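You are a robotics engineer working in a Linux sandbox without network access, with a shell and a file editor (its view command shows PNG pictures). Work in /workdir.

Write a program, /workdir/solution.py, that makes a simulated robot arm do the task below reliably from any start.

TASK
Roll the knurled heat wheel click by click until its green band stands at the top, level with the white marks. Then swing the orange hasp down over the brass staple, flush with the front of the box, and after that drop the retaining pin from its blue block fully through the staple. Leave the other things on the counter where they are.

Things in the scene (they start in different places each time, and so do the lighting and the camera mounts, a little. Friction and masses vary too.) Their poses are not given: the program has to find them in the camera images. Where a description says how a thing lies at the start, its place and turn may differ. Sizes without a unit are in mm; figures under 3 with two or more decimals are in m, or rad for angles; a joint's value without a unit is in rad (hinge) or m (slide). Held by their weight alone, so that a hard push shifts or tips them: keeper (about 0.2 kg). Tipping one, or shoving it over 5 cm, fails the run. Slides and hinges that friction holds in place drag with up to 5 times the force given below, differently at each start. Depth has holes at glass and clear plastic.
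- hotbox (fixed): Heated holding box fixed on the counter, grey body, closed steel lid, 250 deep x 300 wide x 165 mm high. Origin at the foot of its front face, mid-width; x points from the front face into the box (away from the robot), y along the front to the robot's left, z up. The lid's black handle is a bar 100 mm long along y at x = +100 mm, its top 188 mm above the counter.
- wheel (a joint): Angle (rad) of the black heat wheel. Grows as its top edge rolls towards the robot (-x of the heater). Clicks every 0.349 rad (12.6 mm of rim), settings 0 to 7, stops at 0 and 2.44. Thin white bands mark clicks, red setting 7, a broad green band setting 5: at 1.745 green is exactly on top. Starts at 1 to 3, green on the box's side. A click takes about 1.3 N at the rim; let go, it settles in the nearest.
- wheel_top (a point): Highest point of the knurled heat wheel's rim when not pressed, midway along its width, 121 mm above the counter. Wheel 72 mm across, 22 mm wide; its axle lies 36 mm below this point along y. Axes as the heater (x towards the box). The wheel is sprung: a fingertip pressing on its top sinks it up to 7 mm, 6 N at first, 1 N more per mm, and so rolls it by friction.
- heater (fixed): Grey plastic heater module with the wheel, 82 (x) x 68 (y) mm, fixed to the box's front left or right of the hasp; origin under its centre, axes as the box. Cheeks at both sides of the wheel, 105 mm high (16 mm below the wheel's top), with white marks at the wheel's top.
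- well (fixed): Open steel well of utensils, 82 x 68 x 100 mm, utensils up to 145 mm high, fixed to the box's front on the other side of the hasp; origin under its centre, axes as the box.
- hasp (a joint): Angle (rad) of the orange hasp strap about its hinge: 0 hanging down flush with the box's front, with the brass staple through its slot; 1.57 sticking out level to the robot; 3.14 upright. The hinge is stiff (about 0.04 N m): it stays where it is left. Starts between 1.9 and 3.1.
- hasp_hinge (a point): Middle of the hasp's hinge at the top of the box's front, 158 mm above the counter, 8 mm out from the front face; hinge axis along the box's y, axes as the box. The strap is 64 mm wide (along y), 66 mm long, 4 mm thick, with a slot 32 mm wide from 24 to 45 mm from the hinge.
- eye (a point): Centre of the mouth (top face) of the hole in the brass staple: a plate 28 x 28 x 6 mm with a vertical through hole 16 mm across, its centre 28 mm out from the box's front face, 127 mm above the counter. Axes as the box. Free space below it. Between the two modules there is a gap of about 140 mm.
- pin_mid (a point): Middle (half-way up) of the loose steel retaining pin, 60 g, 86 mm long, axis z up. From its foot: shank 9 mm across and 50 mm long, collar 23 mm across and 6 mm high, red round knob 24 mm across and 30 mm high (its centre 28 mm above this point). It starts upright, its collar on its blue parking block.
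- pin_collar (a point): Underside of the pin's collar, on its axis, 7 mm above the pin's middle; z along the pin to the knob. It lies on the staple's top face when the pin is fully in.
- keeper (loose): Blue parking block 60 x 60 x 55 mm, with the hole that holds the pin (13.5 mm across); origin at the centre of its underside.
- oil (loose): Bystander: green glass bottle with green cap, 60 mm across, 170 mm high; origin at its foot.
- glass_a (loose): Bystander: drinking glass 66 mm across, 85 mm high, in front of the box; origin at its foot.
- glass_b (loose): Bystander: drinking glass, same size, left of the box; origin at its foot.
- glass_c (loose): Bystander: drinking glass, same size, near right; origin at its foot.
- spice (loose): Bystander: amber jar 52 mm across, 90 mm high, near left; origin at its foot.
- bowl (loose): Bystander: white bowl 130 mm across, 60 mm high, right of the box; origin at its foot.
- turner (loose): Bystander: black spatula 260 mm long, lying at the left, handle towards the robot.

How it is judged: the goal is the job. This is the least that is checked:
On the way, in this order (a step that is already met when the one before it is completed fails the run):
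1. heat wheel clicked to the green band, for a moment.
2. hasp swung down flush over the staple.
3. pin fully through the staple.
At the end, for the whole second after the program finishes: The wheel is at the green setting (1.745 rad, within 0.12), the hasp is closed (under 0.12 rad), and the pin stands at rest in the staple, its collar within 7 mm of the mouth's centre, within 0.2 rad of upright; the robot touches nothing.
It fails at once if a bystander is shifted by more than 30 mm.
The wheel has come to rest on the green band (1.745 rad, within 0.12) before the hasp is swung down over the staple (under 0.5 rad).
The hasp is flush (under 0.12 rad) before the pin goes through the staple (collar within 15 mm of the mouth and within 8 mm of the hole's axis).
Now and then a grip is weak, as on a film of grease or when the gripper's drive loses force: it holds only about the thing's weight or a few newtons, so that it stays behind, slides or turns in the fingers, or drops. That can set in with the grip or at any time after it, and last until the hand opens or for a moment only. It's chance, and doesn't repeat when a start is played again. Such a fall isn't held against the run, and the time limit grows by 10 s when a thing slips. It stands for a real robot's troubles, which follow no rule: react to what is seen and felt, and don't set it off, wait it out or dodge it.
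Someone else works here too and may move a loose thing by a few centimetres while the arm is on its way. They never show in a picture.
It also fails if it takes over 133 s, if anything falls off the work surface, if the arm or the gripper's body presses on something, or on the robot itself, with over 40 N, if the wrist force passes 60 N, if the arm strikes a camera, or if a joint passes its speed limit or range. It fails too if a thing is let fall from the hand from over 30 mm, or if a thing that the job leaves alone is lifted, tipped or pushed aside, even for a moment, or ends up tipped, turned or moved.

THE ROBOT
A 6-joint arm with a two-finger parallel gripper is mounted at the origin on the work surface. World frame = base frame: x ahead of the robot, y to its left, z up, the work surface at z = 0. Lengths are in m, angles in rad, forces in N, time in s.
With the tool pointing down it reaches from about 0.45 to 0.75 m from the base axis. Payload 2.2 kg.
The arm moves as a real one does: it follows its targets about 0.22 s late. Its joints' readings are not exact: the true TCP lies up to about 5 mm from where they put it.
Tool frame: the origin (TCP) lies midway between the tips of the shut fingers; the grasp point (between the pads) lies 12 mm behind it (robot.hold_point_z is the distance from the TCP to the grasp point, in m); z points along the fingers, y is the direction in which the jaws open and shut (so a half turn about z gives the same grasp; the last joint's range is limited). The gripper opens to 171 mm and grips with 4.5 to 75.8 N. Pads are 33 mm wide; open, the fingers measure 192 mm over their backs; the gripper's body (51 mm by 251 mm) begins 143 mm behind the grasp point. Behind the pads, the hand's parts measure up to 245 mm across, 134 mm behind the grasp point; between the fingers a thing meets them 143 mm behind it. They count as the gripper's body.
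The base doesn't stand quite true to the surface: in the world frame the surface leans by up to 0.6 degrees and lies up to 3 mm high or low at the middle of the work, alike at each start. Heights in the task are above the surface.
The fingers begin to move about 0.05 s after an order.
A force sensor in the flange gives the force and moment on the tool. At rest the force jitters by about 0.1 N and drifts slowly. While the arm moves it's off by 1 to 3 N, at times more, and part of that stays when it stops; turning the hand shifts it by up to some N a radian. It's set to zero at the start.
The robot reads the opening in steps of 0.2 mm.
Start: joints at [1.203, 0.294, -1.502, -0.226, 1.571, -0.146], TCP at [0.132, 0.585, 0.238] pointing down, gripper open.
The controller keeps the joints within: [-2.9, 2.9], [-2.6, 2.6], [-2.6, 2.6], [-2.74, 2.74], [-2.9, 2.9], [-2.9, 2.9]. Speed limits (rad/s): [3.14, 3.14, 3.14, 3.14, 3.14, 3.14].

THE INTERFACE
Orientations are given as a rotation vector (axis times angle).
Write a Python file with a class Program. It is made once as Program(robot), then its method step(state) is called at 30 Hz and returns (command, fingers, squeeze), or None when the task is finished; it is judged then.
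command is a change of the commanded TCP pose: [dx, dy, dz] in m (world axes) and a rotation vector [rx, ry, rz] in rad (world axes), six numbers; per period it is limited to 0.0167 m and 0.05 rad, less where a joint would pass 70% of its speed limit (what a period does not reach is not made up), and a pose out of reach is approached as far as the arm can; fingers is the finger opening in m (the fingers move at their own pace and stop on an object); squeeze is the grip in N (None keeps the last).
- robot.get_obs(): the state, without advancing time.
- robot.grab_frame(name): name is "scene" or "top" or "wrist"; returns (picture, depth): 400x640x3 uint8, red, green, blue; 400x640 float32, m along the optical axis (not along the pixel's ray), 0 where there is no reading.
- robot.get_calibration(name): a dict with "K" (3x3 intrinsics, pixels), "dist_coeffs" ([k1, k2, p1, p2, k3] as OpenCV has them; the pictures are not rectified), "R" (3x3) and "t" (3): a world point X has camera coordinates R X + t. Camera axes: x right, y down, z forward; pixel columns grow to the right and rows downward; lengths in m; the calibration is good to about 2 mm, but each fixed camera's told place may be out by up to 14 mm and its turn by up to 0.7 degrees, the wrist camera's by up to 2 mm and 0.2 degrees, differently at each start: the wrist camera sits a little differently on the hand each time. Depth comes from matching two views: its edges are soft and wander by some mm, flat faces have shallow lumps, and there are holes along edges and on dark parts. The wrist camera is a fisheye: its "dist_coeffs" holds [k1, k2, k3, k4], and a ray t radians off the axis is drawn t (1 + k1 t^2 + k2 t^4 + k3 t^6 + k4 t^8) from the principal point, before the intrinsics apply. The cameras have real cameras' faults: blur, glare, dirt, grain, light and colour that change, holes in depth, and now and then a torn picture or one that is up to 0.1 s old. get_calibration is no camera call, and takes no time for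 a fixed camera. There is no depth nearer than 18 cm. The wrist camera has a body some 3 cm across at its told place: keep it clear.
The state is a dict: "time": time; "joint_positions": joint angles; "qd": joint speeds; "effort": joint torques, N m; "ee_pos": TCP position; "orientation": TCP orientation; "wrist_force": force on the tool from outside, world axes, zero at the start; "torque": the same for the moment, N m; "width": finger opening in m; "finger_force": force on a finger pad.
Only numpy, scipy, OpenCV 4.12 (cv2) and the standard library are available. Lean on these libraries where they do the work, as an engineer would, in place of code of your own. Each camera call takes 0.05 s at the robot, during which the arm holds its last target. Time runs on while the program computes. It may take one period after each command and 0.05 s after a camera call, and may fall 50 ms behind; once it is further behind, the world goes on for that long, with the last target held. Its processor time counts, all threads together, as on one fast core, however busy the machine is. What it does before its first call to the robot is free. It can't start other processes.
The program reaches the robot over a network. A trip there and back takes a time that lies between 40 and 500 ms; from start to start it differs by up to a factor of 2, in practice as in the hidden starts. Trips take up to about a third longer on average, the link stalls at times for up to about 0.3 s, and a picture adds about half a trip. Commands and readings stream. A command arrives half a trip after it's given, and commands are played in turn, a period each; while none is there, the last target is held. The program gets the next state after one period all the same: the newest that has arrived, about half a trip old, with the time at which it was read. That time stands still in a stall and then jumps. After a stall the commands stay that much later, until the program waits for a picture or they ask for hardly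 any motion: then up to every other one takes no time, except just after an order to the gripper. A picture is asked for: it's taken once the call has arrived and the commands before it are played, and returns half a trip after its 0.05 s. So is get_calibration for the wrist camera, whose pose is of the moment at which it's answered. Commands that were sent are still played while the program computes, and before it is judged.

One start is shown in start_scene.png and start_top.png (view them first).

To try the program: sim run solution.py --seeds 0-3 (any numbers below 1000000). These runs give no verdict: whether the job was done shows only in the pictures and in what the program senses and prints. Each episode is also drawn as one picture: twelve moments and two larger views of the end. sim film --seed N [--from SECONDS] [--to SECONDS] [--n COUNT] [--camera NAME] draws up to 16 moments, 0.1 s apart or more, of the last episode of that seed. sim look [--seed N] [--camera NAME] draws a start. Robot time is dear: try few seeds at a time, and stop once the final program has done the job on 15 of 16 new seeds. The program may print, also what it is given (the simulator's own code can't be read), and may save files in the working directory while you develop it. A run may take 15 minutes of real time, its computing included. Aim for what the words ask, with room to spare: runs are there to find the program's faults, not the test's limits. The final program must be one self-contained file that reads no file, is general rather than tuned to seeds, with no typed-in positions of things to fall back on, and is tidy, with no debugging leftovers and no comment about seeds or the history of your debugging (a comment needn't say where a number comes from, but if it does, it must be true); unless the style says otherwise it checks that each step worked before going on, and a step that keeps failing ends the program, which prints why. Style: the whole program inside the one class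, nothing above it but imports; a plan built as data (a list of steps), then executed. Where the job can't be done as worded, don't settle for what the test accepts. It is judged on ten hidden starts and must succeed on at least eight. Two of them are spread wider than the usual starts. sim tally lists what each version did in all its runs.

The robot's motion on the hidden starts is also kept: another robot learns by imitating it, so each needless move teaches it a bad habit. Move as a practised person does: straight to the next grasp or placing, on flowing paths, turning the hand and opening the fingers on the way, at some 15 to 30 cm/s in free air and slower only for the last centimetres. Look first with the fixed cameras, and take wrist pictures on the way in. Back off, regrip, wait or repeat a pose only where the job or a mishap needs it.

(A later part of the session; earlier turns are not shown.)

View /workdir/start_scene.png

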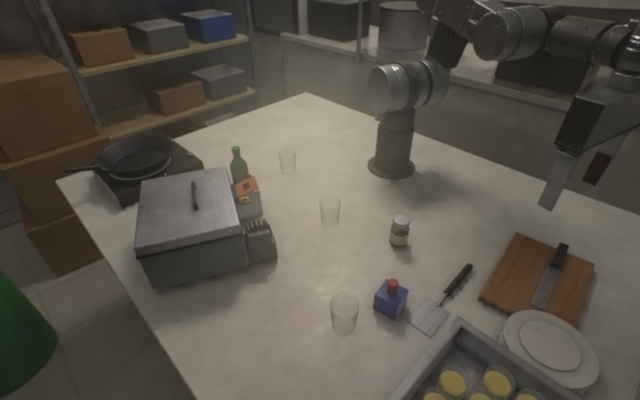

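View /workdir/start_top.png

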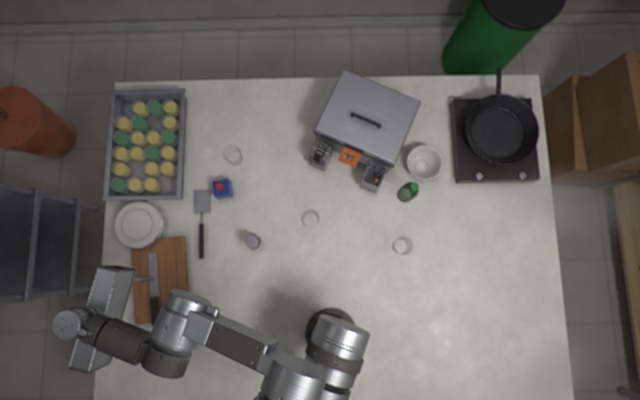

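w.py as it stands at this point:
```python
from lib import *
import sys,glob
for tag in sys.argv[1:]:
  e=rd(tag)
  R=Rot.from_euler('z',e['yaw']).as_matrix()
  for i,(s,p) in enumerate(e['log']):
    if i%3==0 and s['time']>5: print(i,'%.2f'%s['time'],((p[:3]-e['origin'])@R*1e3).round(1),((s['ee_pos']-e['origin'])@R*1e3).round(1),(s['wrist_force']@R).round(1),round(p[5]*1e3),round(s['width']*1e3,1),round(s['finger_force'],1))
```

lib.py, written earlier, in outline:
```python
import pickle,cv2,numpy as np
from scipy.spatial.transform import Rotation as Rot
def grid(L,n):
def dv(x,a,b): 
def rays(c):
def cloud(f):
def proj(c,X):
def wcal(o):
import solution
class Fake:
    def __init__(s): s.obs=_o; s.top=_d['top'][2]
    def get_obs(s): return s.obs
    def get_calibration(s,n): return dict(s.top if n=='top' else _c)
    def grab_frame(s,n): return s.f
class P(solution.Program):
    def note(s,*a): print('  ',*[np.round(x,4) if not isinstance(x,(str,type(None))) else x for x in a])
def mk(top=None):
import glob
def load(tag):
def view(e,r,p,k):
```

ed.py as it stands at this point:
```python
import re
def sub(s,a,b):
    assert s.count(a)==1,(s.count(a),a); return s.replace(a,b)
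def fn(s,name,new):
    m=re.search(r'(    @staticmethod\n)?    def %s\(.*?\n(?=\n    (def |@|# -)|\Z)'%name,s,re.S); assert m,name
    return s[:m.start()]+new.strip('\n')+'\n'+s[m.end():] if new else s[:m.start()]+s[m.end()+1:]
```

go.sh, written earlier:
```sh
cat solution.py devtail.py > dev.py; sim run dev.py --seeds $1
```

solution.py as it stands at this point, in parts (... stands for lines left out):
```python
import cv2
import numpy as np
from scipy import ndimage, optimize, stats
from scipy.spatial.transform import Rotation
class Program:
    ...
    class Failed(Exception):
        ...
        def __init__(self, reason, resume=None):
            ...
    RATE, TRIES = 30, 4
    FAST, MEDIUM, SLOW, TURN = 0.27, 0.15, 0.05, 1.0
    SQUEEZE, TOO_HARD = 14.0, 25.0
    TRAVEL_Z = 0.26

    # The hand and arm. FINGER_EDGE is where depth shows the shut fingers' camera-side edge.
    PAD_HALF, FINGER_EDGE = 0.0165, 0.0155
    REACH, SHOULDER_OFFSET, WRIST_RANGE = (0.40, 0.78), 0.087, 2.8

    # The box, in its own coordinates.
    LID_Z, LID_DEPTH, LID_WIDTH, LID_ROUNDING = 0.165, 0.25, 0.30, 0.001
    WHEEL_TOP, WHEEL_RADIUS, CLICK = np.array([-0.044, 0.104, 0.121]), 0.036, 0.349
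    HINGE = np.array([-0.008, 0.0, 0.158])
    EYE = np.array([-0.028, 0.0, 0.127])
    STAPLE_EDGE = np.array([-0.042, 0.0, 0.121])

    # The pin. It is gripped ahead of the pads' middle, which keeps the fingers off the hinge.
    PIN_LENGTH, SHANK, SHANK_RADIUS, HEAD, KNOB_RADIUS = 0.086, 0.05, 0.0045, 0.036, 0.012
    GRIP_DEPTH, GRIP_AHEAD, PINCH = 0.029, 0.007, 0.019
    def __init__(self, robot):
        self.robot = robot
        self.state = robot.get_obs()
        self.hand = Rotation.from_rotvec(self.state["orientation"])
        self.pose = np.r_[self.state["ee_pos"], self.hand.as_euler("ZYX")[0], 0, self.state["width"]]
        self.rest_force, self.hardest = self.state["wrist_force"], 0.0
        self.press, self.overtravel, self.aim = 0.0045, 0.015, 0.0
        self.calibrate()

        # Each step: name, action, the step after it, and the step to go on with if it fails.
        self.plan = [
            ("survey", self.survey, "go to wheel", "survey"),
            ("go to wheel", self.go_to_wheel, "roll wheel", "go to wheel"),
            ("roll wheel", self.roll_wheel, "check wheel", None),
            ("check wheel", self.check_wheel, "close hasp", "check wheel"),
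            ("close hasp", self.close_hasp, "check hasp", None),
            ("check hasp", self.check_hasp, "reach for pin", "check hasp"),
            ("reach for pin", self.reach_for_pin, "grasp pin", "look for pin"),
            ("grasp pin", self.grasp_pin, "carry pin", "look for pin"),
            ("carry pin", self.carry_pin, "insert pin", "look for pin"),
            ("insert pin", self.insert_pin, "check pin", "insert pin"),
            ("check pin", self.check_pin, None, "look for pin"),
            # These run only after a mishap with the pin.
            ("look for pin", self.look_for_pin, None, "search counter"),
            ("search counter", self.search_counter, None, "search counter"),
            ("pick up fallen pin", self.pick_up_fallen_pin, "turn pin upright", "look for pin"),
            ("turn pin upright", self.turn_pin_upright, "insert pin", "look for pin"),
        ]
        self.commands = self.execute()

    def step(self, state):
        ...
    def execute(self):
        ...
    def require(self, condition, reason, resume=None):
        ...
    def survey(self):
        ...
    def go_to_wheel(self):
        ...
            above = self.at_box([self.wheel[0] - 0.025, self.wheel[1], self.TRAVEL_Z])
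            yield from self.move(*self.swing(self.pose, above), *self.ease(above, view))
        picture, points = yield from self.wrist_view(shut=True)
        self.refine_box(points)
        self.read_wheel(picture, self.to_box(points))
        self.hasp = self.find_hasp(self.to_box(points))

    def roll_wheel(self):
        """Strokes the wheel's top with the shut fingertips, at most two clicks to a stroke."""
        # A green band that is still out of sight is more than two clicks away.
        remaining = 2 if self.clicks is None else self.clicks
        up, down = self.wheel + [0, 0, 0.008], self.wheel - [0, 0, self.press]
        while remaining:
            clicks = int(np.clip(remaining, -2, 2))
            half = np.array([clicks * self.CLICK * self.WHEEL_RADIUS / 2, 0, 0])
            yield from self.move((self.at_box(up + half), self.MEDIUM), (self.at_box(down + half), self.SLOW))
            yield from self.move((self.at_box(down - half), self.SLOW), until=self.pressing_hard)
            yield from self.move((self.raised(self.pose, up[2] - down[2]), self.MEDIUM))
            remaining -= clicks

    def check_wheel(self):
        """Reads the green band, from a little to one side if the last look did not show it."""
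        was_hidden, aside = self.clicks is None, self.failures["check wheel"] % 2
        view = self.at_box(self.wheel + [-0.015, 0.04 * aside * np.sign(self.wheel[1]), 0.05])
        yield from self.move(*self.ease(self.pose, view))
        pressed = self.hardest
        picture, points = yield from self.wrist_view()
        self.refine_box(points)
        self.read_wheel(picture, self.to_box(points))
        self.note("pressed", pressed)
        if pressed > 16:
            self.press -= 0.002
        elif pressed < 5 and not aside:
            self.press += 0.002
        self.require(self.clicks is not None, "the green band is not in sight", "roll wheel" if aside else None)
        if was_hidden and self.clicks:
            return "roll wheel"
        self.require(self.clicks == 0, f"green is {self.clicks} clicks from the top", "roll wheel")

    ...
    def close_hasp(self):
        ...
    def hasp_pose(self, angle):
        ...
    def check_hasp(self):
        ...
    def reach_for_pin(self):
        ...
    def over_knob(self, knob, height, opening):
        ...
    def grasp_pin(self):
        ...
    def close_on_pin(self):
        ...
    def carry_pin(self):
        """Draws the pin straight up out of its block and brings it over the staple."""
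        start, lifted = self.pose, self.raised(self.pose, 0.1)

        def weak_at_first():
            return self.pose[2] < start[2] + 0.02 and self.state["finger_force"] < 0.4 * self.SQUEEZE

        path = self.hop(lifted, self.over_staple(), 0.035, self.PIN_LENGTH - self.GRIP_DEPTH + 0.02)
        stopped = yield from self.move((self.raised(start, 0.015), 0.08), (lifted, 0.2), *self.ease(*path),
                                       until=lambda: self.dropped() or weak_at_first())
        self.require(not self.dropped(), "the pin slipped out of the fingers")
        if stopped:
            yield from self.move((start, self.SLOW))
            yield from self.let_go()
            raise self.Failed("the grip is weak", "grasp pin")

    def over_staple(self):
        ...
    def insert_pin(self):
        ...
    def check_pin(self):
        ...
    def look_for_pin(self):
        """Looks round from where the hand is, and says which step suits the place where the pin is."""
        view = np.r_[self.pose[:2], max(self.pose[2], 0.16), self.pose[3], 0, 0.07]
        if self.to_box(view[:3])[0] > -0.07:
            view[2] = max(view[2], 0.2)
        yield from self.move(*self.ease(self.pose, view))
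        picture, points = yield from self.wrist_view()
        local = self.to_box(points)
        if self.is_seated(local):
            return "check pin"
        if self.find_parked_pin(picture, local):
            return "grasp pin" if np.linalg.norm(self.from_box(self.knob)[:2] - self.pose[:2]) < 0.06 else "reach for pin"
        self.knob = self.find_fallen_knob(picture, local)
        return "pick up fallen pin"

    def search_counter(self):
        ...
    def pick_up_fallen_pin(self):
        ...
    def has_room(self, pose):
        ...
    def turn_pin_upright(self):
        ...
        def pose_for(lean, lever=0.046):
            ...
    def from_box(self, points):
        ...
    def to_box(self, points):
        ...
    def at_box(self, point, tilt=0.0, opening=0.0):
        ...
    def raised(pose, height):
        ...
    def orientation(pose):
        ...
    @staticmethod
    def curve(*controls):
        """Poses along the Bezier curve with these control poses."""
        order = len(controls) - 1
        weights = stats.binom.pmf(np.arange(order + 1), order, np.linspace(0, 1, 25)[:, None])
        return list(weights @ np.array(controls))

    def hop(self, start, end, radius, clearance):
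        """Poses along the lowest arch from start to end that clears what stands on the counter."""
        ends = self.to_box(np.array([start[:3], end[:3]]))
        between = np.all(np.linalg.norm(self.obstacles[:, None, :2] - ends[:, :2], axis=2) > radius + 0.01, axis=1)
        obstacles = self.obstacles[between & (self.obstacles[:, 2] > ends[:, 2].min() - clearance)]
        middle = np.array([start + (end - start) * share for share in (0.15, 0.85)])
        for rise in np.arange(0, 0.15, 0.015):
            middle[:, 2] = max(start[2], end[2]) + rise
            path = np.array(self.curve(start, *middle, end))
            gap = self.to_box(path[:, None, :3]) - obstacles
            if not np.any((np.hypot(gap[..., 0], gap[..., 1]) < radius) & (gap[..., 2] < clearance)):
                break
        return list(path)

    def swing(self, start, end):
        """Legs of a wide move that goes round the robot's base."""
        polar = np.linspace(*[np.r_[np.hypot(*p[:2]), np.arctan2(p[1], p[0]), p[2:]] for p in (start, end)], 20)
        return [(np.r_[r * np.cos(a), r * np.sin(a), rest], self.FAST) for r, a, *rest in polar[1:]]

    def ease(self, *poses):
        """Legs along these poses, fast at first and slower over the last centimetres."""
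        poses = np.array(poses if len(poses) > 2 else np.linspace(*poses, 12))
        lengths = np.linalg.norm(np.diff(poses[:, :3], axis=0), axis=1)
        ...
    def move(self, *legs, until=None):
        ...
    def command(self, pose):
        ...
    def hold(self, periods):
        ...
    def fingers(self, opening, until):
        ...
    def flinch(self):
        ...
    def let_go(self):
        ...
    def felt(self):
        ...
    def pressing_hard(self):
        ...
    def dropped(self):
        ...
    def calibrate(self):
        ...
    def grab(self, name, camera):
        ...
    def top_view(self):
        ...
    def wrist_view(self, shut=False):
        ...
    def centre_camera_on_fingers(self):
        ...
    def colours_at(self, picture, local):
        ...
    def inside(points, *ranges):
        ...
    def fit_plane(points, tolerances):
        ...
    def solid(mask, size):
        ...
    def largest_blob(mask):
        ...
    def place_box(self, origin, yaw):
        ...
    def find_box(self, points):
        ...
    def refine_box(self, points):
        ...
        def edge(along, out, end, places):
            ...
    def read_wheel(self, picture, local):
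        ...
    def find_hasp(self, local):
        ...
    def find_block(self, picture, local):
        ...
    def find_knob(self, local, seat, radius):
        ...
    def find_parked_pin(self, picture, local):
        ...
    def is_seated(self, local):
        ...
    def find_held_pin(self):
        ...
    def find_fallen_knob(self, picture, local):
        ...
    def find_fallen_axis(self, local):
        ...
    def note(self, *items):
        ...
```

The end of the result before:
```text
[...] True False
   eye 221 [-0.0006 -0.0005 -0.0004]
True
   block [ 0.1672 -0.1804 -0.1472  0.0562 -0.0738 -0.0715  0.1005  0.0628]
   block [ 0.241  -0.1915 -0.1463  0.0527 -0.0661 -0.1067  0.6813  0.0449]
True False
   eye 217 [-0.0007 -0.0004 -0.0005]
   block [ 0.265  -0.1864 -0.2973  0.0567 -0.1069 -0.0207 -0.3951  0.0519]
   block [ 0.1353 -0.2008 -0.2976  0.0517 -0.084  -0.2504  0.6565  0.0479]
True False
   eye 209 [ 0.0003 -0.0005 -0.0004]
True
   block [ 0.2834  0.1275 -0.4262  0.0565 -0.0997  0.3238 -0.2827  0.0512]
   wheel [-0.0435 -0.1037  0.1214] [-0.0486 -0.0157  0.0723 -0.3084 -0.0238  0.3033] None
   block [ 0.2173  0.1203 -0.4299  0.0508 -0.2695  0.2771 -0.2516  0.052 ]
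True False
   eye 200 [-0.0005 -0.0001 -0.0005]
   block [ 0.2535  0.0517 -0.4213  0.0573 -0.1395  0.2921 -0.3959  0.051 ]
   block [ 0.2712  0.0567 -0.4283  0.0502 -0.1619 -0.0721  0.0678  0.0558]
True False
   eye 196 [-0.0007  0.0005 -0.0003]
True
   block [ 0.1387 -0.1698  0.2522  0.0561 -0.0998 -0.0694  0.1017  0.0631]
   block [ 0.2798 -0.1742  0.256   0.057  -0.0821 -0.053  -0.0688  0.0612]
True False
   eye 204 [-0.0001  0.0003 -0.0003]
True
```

```bash
cd /workdir; sh go.sh 9-12 | grep -v "box \["
```

```text
seed 9: ran (28.12 s, 0.92 s of it while the program computed)
  peaks (forces smoothed over 0.04 s; joint_speed as a share of its limit): {'wrist_N': 9.12, 'joint_speed': 0.29}
  printed:
    log 62393
    1.0 block [ 0.2001 -0.097   0.2197  0.0563 -0.0826 -0.0712  0.1063  0.0621]
    5.0 fingers [ 0.0003  0.002  -0.    ]
    5.0 wheel [-0.0435  0.1033  0.1207] [  0.1878  -2.0209  -0.6398 -18.9925   0.4521  18.9347] 3
    5.0 hasp 513 [2.0356 2.0646 2.0819]
    9.8 wheel [-0.0431  0.1031  0.1208] [-43.7659  -0.2767  56.3967  -0.4224 -12.6307   0.288 ] 0
    9.8 pressed 8.5164
    13.8 pushed 9.8449
    14.8 hasp 58 [-0.0126 -0.008  -0.0003]
    17.2 block [ 0.194  -0.1002  0.224   0.0555 -0.0595 -0.038   0.1061  0.064 ]
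    17.2 knob 323 [ 0.0009 -0.0004] 0.0353
    22.3 lean [ 0.0071  0.     -0.0292] 0.0013 402
    24.1 inserted False 1.3965
    26.6 knob 297 [ 0.0002 -0.001 ] 0.0356
    Done: wheel on green, hasp flush, pin seated.
seed 10: ran (30.44 s, 0.75 s of it while the program computed)
  peaks (forces smoothed over 0.04 s; joint_speed as a share of its limit): {'wrist_N': 9.98, 'joint_speed': 0.31}
  printed:
    log 27411
    0.8 block [ 0.2541 -0.0625 -0.3002  0.0576 -0.0888 -0.0705 -0.1011  0.0626]
    6.0 fingers [-0.0013 -0.0002 -0.    ]
    6.0 wheel [-0.0431 -0.104   0.1208] [ 0.0408  0.1184 -0.1231 -0.956   0.0823  0.9037] None
    6.0 hasp 560 [2.1395 2.1671 2.1862]
    9.4 wheel [-0.0426 -0.1044  0.1208] [  0.1827  -0.2697 -29.637    0.6042  29.4543  -0.241 ] 2
    9.4 pressed 10.5415
    12.7 wheel [-0.0439 -0.1037  0.1211] [-44.5001  -0.2581  62.4429  -2.5308 -17.9427   1.236 ] 0
    12.7 pressed 8.8712
    16.6 pushed 8.4918
    17.5 hasp 67 [0.0191 0.0251 0.0311]
    20.0 block [ 0.2703 -0.0706 -0.3018  0.0521 -0.0679 -0.3418  0.6485  0.0501]
    20.0 knob 324 [ 0.0016 -0.0005] 0.0354
    24.9 lean [ 0.0083  0.     -0.0298] 0.0009 404
    26.7 inserted False 1.3636
    28.9 knob 308 [-0.0011  0.0007] 0.0358
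    Done: wheel on green, hasp flush, pin seated.
seed 11: ran (31.65 s, 0.87 s of it while the program computed)
  peaks (forces smoothed over 0.04 s; joint_speed as a share of its limit): {'wrist_N': 9.3, 'joint_speed': 0.27}
  printed:
    log 62831
    0.7 block [ 0.2489 -0.3178  0.1915  0.0564 -0.0712 -0.0712 -0.1002  0.0641]
    5.8 fingers [-0.0017  0.0023 -0.    ]
    5.8 wheel [-0.0444 -0.104   0.1216] [-0.0464  0.3073 -0.2221 -7.9321  0.2684  7.5773] 3
    5.8 hasp 480 [2.4833 2.5024 2.5148]
    10.6 wheel [-0.0436 -0.1038  0.1215] [  0.3859 -33.4172  -0.0266  36.2744  -0.3593  -2.8204] 1
    10.6 pressed 9.5207
    10.6 s, check wheel: green is 1 clicks from the top
    13.6 wheel [-0.0439 -0.1044  0.1216] [-38.7152  -1.085   49.4721  -3.0117 -10.7569   0.5998] 0
    13.6 pressed 8.4684
    18.0 pushed 5.4685
    18.8 hasp 68 [0.0043 0.0176 0.039 ]
    21.2 block [ 0.2571 -0.3294  0.1804  0.0561 -0.071  -0.0747  0.1187  0.0606]
    21.2 knob 313 [0.0013 0.0001] 0.0355
    26.3 lean [ 0.0081  0.     -0.0294] 0.0003 402
    28.1 inserted False 1.8738
    30.2 knob 309 [ 0.0013 -0.0011] 0.0358
    Done: wheel on green, hasp flush, pin seated.
seed 12: ran (30.39 s, 0.81 s of it while the program computed)
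  peaks (forces smoothed over 0.04 s; joint_speed as a share of its limit): {'wrist_N': 7.24, 'joint_speed': 0.29}
  printed:
    log 46498
    0.8 block [ 0.2    -0.0346 -0.4361  0.0557 -0.0939 -0.0756 -0.1027  0.0646]
    5.6 fingers [ 0.0008  0.0011 -0.    ]
    5.6 wheel [-0.0437 -0.1044  0.1211] [  0.1019   0.0818  -0.9388 -24.2462   0.8369  24.1453] 3
    5.6 hasp 228 [2.9535 2.9672 2.9731]
    10.5 wheel [-0.0444 -0.104   0.1212] [-38.5028  -0.2402  52.2292  -1.0838 -13.7264   0.4925] 0
    10.5 pressed 8.3133
    15.0 pushed 8.4551
    15.9 hasp 68 [0.0135 0.0251 0.0331]
    19.0 block [ 0.29   -0.0401 -0.4376  0.0505 -0.1021 -0.0539  0.0679  0.0582]
    19.0 knob 308 [ 0.0012 -0.0003] 0.0354
    24.9 lean [ 0.008   0.     -0.0291] -0.0265 393
    26.7 inserted False 1.382
    28.9 knob 315 [-0.0011  0.0003] 0.0356
    Done: wheel on green, hasp flush, pin seated.
seed 9 drawn, picture: /workdir/pics/film_23_9.png
seed 10 drawn, picture: /workdir/pics/film_23_10.png
seed 11 drawn, picture: /workdir/pics/film_23_11.png
seed 12 drawn, picture: /workdir/pics/film_23_12.png
4 run
```

```bash
cd /workdir; python3 w.py 62831 | awk '$2>5.7 && $2<10.7'; cat > tr.py <<'E'
from lib import *
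import sys
L=[]
for tag in sys.argv[1:]:
  e=rd(tag);R=Rot.from_euler('z',e['yaw']).as_matrix()
  X=(np.array([s['ee_pos'] for s,p in e['log']])-e['origin'])@R;T=np.array([s['time'] for s,p in e['log']])
  im=np.full((420,1600,3),255,'uint8')
  f=lambda a,b:np.int32(np.c_[a,b])
  cv2.polylines(im,[f(330-X[:,1]*500,60-X[:,0]*500)],0,(255,0,0));cv2.rectangle(im,(255,0),(405,60),(0,0,0))
  cv2.polylines(im,[f(330-X[:,1]*500,420-X[:,2]*500)],0,(0,0,255))
  cv2.polylines(im,[f(900+X[:,0]*1500,500-X[:,2]*1500)],0,(0,128,0));cv2.rectangle(im,(900,252),(960,420),(0,0,0))
  v=np.linalg.norm(X[3:]-X[:-3],axis=1)/(T[3:]-T[:-3]+1e-3)
  cv2.polylines(im,[f(1000+T[3:]*17,400-v*1000)],0,(0,0,0))
  L.append(im)
cv2.imwrite('a.png',np.vstack(L))
E
python3 tr.py 62393 27411 62831 46498
```

View /workdir/a.png

```text
135 6.07 [ -78.8 -107.9  175.8] [ -82.9 -108.3  179.7] [-2.7  1.7  0.8] 0 0.5 0.0
138 6.17 [ -69.5 -107.2  165.4] [ -83.  -108.4  179.6] [-2.7  1.8  0.6] 0 0.5 0.0
141 6.27 [ -59.4 -106.4  154.3] [ -83.  -108.4  179.6] [-3.   1.9  0.5] 0 0.5 0.0
144 6.37 [ -49.4 -105.6  143.2] [ -82.9 -108.3  179.5] [-3.1  1.8  0.8] 0 0.5 0.0
147 6.47 [ -39.7 -104.8  132.3] [ -81.8 -108.1  178.4] [-4.6  1.7  0.5] 0 0.5 0.0
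150 6.58 [ -34.7 -104.4  124.2] [ -77.  -107.7  173.7] [-3.6  1.8  1. ] 0 0.5 0.0
153 6.67 [ -34.3 -104.4  118.9] [ -70.2 -107.3  165.5] [-3.8  2.   0.3] 0 0.5 0.0
156 6.74 [ -34.3 -104.4  114.9] [ -64.1 -106.9  157.5] [-3.2  3.   1. ] 0 0.5 0.0
159 6.88 [ -34.3 -104.4  113.9] [ -51.8 -106.   143. ] [-3.2  2.8  0.6] 0 0.5 0.0
162 6.97 [ -34.6 -104.4  113.9] [ -44.  -105.5  132.2] [-1.4  1.9  0.2] 0 0.5 0.0
165 7.06 [ -37.6 -104.4  113.9] [ -40.1 -105.3  124.8] [-2.8  1.8 -0.5] 0 0.5 0.0
168 7.14 [ -42.6 -104.4  113.9] [ -37.5 -105.   120.2] [-4.3  1.2  3.3] 0 0.5 2.3
171 7.28 [ -47.6 -104.4  113.9] [ -33.3 -105.   118.3] [-3.5  0.5  7.2] 0 0.5 3.5
174 7.37 [ -52.6 -104.4  113.9] [ -32.2 -105.   117.5] [-3.1  0.3  7.2] 0 0.5 3.9
177 7.47 [ -57.3 -104.4  113.9] [ -31.6 -105.   117.5] [-2.3 -0.6  8.5] 0 0.5 3.9
180 7.55 [ -59.3 -104.4  113.9] [ -33.4 -105.   116.6] [-2.7  0.7  8.9] 0 0.5 4.3
183 7.67 [ -59.4 -104.4  114.1] [ -37.8 -105.   116.2] [-3.5  2.2  9.1] 0 0.5 4.4
186 7.77 [ -59.4 -104.4  119.3] [ -41.7 -105.   116.7] [-0.4  0.8  8.4] 0 0.5 4.1
189 7.88 [ -59.4 -104.4  125.8] [ -47.  -104.9  116.7] [-2.7  0.8  8.7] 0 0.5 4.1
192 7.95 [ -59.2 -104.4  126.4] [ -50.7 -104.9  116.4] [-4.6  1.5  8.6] 0 0.5 4.2
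195 8.07 [ -53.4 -104.4  126.4] [ -53.4 -104.9  117. ] [-1.1  1.1  7.6] 0 0.5 3.8
198 8.17 [ -43.  -104.4  125.2] [ -54.8 -104.9  117.5] [-1.4  1.4  6.5] 0 0.5 3.5
201 8.27 [ -40.5 -104.4  121. ] [ -56.7 -105.   119.8] [-2.1  1.4  4.6] 0 0.5 2.4
204 8.38 [ -40.5 -104.4  116.3] [ -59.1 -105.   121.9] [-3.5  1.1 -0.6] 0 0.5 0.0
207 8.47 [ -40.5 -104.4  114. ] [ -58.6 -104.7  123.6] [-3.6  2.4 -0.2] 0 0.5 0.0
210 8.55 [ -40.6 -104.4  113.9] [ -54.4 -104.1  125.7] [-3.4  1.7  0.5] 0 0.5 0.0
213 8.67 [ -42.5 -104.4  113.9] [ -46.3 -104.   124.9] [-2.4  1.7  1.3] 0 0.5 0.0
216 8.77 [ -47.2 -104.4  113.9] [ -43.9 -104.3  120.2] [-4.9  2.2  4.3] 0 0.5 2.4
219 8.87 [ -51.6 -104.4  113.9] [ -41.5 -104.3  117.8] [-3.8  1.6  8. ] 0 0.5 3.6
222 8.97 [ -53.1 -104.4  113.9] [ -40.1 -104.3  116.3] [-5.   1.2  8.7] 0 0.5 4.4
225 9.07 [ -53.1 -104.4  114.9] [ -39.1 -104.2  116.2] [-3.5  0.9  8.9] 0 0.5 4.4
228 9.17 [ -53.1 -104.4  122.1] [ -39.7 -104.3  116.1] [-2.2  1.6  9.5] 0 0.5 4.5
231 9.28 [ -53.1 -104.4  126.3] [ -43.7 -104.3  115.4] [-3.4  1.9  9.7] 0 0.5 4.8
234 9.38 [ -53.4 -104.4  127.7] [ -46.  -104.3  116.3] [-1.7  2.5  9. ] 0 0.5 4.3
237 9.43 [ -55.6 -104.4  138.6] [ -47.2 -104.3  116.4] [-2.3  2.7  8.8] 0 0.5 4.3
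240 9.56 [ -58.5 -104.4  152.2] [ -49.6 -104.3  117. ] [-2.3  2.6  6.9] 0 0.5 3.8
243 9.66 [ -60.4 -104.4  161.6] [ -51.6 -104.3  119.3] [-2.6  2.9  5. ] 0 0.5 2.7
246 9.77 [ -61.6 -104.4  167.1] [ -53.1 -104.8  121.8] [-3.   2.6  0.1] 0 0.5 0.0
249 9.88 [ -61.8 -104.4  168.4] [ -55.4 -105.1  124.4] [-2.9  2.  -0.8] 0 0.5 0.0
252 9.97 [ -61.8 -104.4  168.4] [ -56.7 -104.9  133.7] [-2.8  2.4 -0.7] 0 0.5 0.0
255 10.07 [ -61.8 -104.4  168.4] [ -56.8 -104.4  146. ] [-2.3  1.9  1.2] 0 0.5 0.0
258 10.18 [ -61.7 -104.4  168.2] [ -58.5 -104.3  157.1] [-3.1  2.   1.2] 0 0.5 0.0
```

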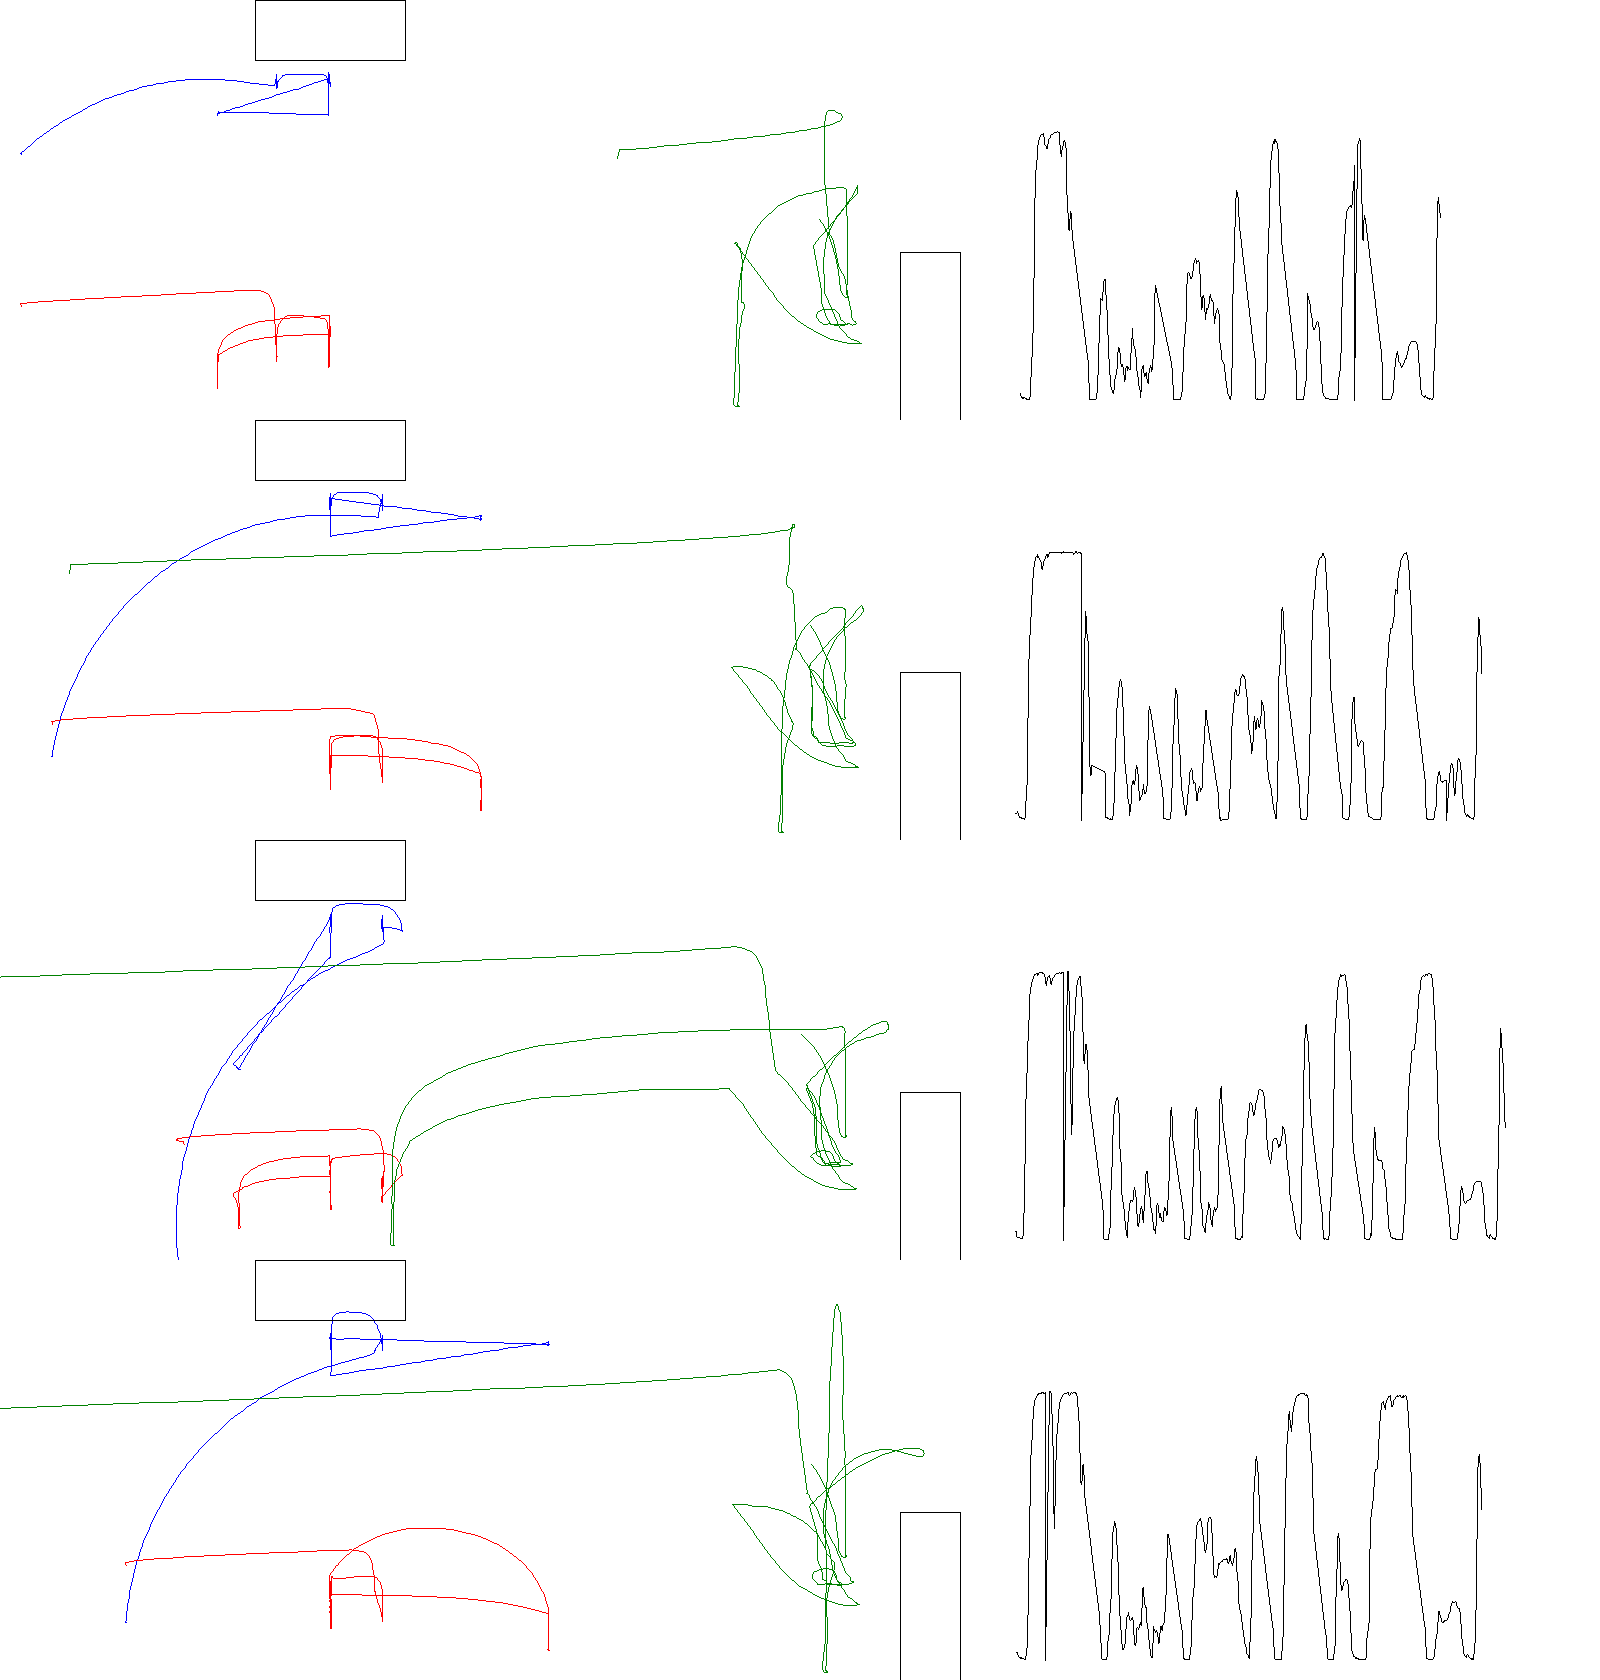

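```bash
cd /workdir; cat > e6.py <<'E'
from ed import *
s=open('solution.py').read()
s=fn(s,'roll_wheel','''
    def roll_wheel(self):
        """Strokes the wheel's top with the shut fingertips, at most two clicks to a stroke."""
        # A green band that is still out of sight is at least two clicks away.
        remaining = 2 if self.clicks is None else self.clicks
        up, down = self.wheel + [0, 0, 0.014], self.wheel - [0, 0, self.press]
        while remaining:
            clicks = int(np.clip(remaining, -2, 2))
            remaining -= clicks
            half = np.array([(clicks * self.CLICK * self.WHEEL_RADIUS + np.sign(clicks) * self.CREEP) / 2, 0, 0])
            yield from self.move((self.at_box(up + half), self.MEDIUM))
            yield from self.move((self.at_box(down + half), self.SLOW))
            yield from self.move((self.at_box(down - half), self.SLOW), until=self.pressing_hard)
            if remaining:
                yield from self.move((self.at_box(up - half), self.MEDIUM))
''')
s=sub(s,"    HINGE = np","    CREEP = 0.002\n    HINGE = np")
s=sub(s,"    # The box, in its own coordinates.","    # The box, in its own coordinates. CREEP is the part of a stroke that the wheel does not follow.")
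s=sub(s,"""        was_hidden, aside = self.clicks is None, self.failures["check wheel"] % 2
""","""        was_hidden, aside = self.clicks is None, self.look_aside
""")
s=sub(s,"""        yield from self.move(*self.ease(self.pose, view))
        pressed""","""        yield from self.move(*self.ease(*self.curve(self.pose, np.r_[self.pose[:2], view[2:]], view)))
        pressed""")
s=sub(s,"""        self.require(self.clicks is not None, "the green""","""        self.look_aside = self.clicks is None and not aside
        self.require(self.clicks is not None, "the green""")
s=sub(s,"self.press, self.overtravel, self.aim = 0.0045, 0.015, 0.0","self.press, self.overtravel, self.aim, self.look_aside = 0.0045, 0.015, 0.0, False")
s=fn(s,'hop','''
    def hop(self, start, end, radius, clearance):
        """Poses along the least arch, up or out from the box, that clears what stands on the counter."""
        ends = self.to_box(np.array([start[:3], end[:3]]))
        low, high = ends.min(axis=0) - [0.2, radius, clearance], ends.max(axis=0) + radius
        obstacles = self.obstacles[self.inside(self.obstacles, *zip(low, [*high[:2], np.inf]))]
        obstacles = obstacles[np.all(np.linalg.norm(obstacles[:, None, :2] - ends[:, :2], axis=2) > radius + 0.01, axis=1)]
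        arches = [(rise, bow) for rise in np.arange(0, 0.13, 0.02) for bow in np.arange(0, 0.13, 0.04)]
        for rise, bow in sorted(arches, key=lambda arch: arch[0] + 0.4 * arch[1]):
            middle = np.array([start + (end - start) * share for share in (0.15, 0.85)])
            middle[:, :2] -= bow * self.axes[:2, 0]
            middle[:, 2] = max(start[2], end[2]) + rise
            path = np.array(self.curve(start, *middle, end))
            gap = self.to_box(path[:, None, :3]) - obstacles
            if not np.any((np.hypot(gap[..., 0], gap[..., 1]) < radius) & (gap[..., 2] < clearance)):
                break
        return list(path)
''')
s=sub(s,"self.over_staple(), 0.035, self","self.over_staple(), 0.03, self")
open('solution.py','w').write(s)
E
python3 e6.py; cat > droptail.py <<'E'

_Dev = Program
class Program(_Dev):
    laid=False
    def carry_pin(s):
        if s.laid:
            return (yield from super().carry_pin())
        s.laid=True
        rng=np.random.default_rng(int(abs(s.origin[1])*1e6))
        up=s.raised(s.pose,.1); yield from s.move((up,.15))
        spot=s.at_box([-.13,np.sign(s.to_box(up[:3])[1])*.17,.17],0,s.PINCH)
        k=up.copy(); k[:2]+=(spot[:2]-up[:2])/np.linalg.norm(spot[:2]-up[:2])*0+.0
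        rad=up[:2]/np.linalg.norm(up[:2]); tan=np.array([-rad[1],rad[0]])*-np.sign(up[1])
        k[:2]=up[:2]+.11*tan; k[3]=np.arctan2(k[1],k[0])+rng.uniform(-2,2); k[4]=-.45
        low=k.copy(); low[2]=s.origin[2]+.063
        yield from s.move((k,.2),(s.raised(low,.02),.1),(low,.03)); yield from s.hold(8)
        yield from s.fingers(.09,until=lambda:s.state['width']>.08); yield from s.hold(10)
        k[5]=.07; yield from s.move((k,.15)); yield from s.hold(10)
        raise s.Failed("TEST: pin laid down")
E
cat solution.py devtail.py droptail.py > drop.py; sim run drop.py --seeds 11-12 | grep -v "box \["
```

```text
seed 11: stopped at 49.07 s: the force at the wrist passed 60 N (49.07 s, 0.98 s of it while the program computed)
  peaks (forces smoothed over 0.04 s; joint_speed as a share of its limit): {'wrist_N': 63.47, 'joint_speed': 0.35}
  printed:
    log 62831
    1.0 block [ 0.2482 -0.3148  0.1946  0.0573 -0.0709 -0.0721 -0.0981  0.0621]
    6.0 fingers [-0.0017  0.0021 -0.    ]
    6.0 wheel [-0.0441 -0.1038  0.1216] [ 0.1605  0.426  -0.3308 -6.6842  0.1703  6.296 ] 3
    6.0 hasp 482 [2.4838 2.5033 2.5157]
    11.3 wheel [-0.0443 -0.1045  0.1215] [-39.7562  -0.306   51.4474  -0.9894 -11.6912   0.1257] 0
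    11.3 pressed 10.0488
    15.5 pushed 5.7507
    16.1 hasp 67 [-0.0008  0.0142  0.0295]
    18.5 block [ 0.2608 -0.3294  0.1807  0.0563 -0.0694 -0.0728  0.119   0.0612]
    18.5 knob 311 [0.0014 0.0005] 0.0356
    26.9 s, carry pin: TEST: pin laid down
    28.2 block [ 0.3141 -0.3286  0.1753  0.0545 -0.0873  0.0015  0.0356  0.0612]
    30.2 fallen [-0.2108  0.0856  0.0122] -0.0001 2.2842 84
    43.5 lean [-0.0119  0.     -0.0165] 0.235 300
    43.5 s, insert pin: the pin has turned in the fingers
    47.0 lean [-0.0115  0.     -0.0165] 0.0529 324
    48.9 inserted False 1.7573
seed 12: ran (42.19 s, 1.47 s of it while the program computed)
  peaks (forces smoothed over 0.04 s; joint_speed as a share of its limit): {'wrist_N': 7.57, 'joint_speed': 0.34}
  printed:
    log 46498
    0.8 block [ 0.2    -0.0346 -0.4361  0.0557 -0.0939 -0.0756 -0.1027  0.0646]
    5.6 fingers [ 0.0008  0.0011 -0.    ]
    5.6 wheel [-0.0437 -0.1044  0.1211] [  0.0555   0.1302  -1.0041 -23.9027   0.9486  23.7885] 3
    5.6 hasp 228 [2.9513 2.9656 2.9719]
    11.0 wheel [-0.0441 -0.1045  0.1212] [-40.2324  -0.1123  53.8701  -1.7311 -13.6377   0.6059] 0
    11.0 pressed 8.2873
    15.5 pushed 7.3472
    16.3 hasp 70 [0.0099 0.0179 0.0251]
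    19.5 block [ 0.2939 -0.0404 -0.4377  0.0506 -0.098  -0.0566  0.0698  0.0581]
    19.5 knob 302 [0.0015 0.0007] 0.0354
    27.9 s, carry pin: TEST: pin laid down
    29.5 block [ 0.2235 -0.04   -0.4342  0.0497 -0.1038 -0.0433 -0.1258  0.0625]
    32.1 s, pick up fallen pin: the pin does not lie flat on the counter
    33.5 block [ 0.2585 -0.0424 -0.4359  0.0522 -0.1299 -0.0448 -0.1353  0.0611]
    35.0 s, pick up fallen pin: the pin does not lie flat on the counter
    36.3 block [ 0.2716 -0.042  -0.4373  0.0526 -0.1246 -0.0433 -0.1348  0.0619]
    37.8 s, pick up fallen pin: the pin does not lie flat on the counter
    39.1 block [ 0.2725 -0.042  -0.4369  0.0523 -0.1158 -0.0436 -0.1341  0.0618]
    40.6 s, pick up fallen pin: the pin does not lie flat on the counter
    Giving up: 'pick up fallen pin' keeps failing.
seed 11 drawn, picture: /workdir/pics/film_25_11.png
seed 12 drawn, picture: /workdir/pics/film_25_12.png
2 run
```

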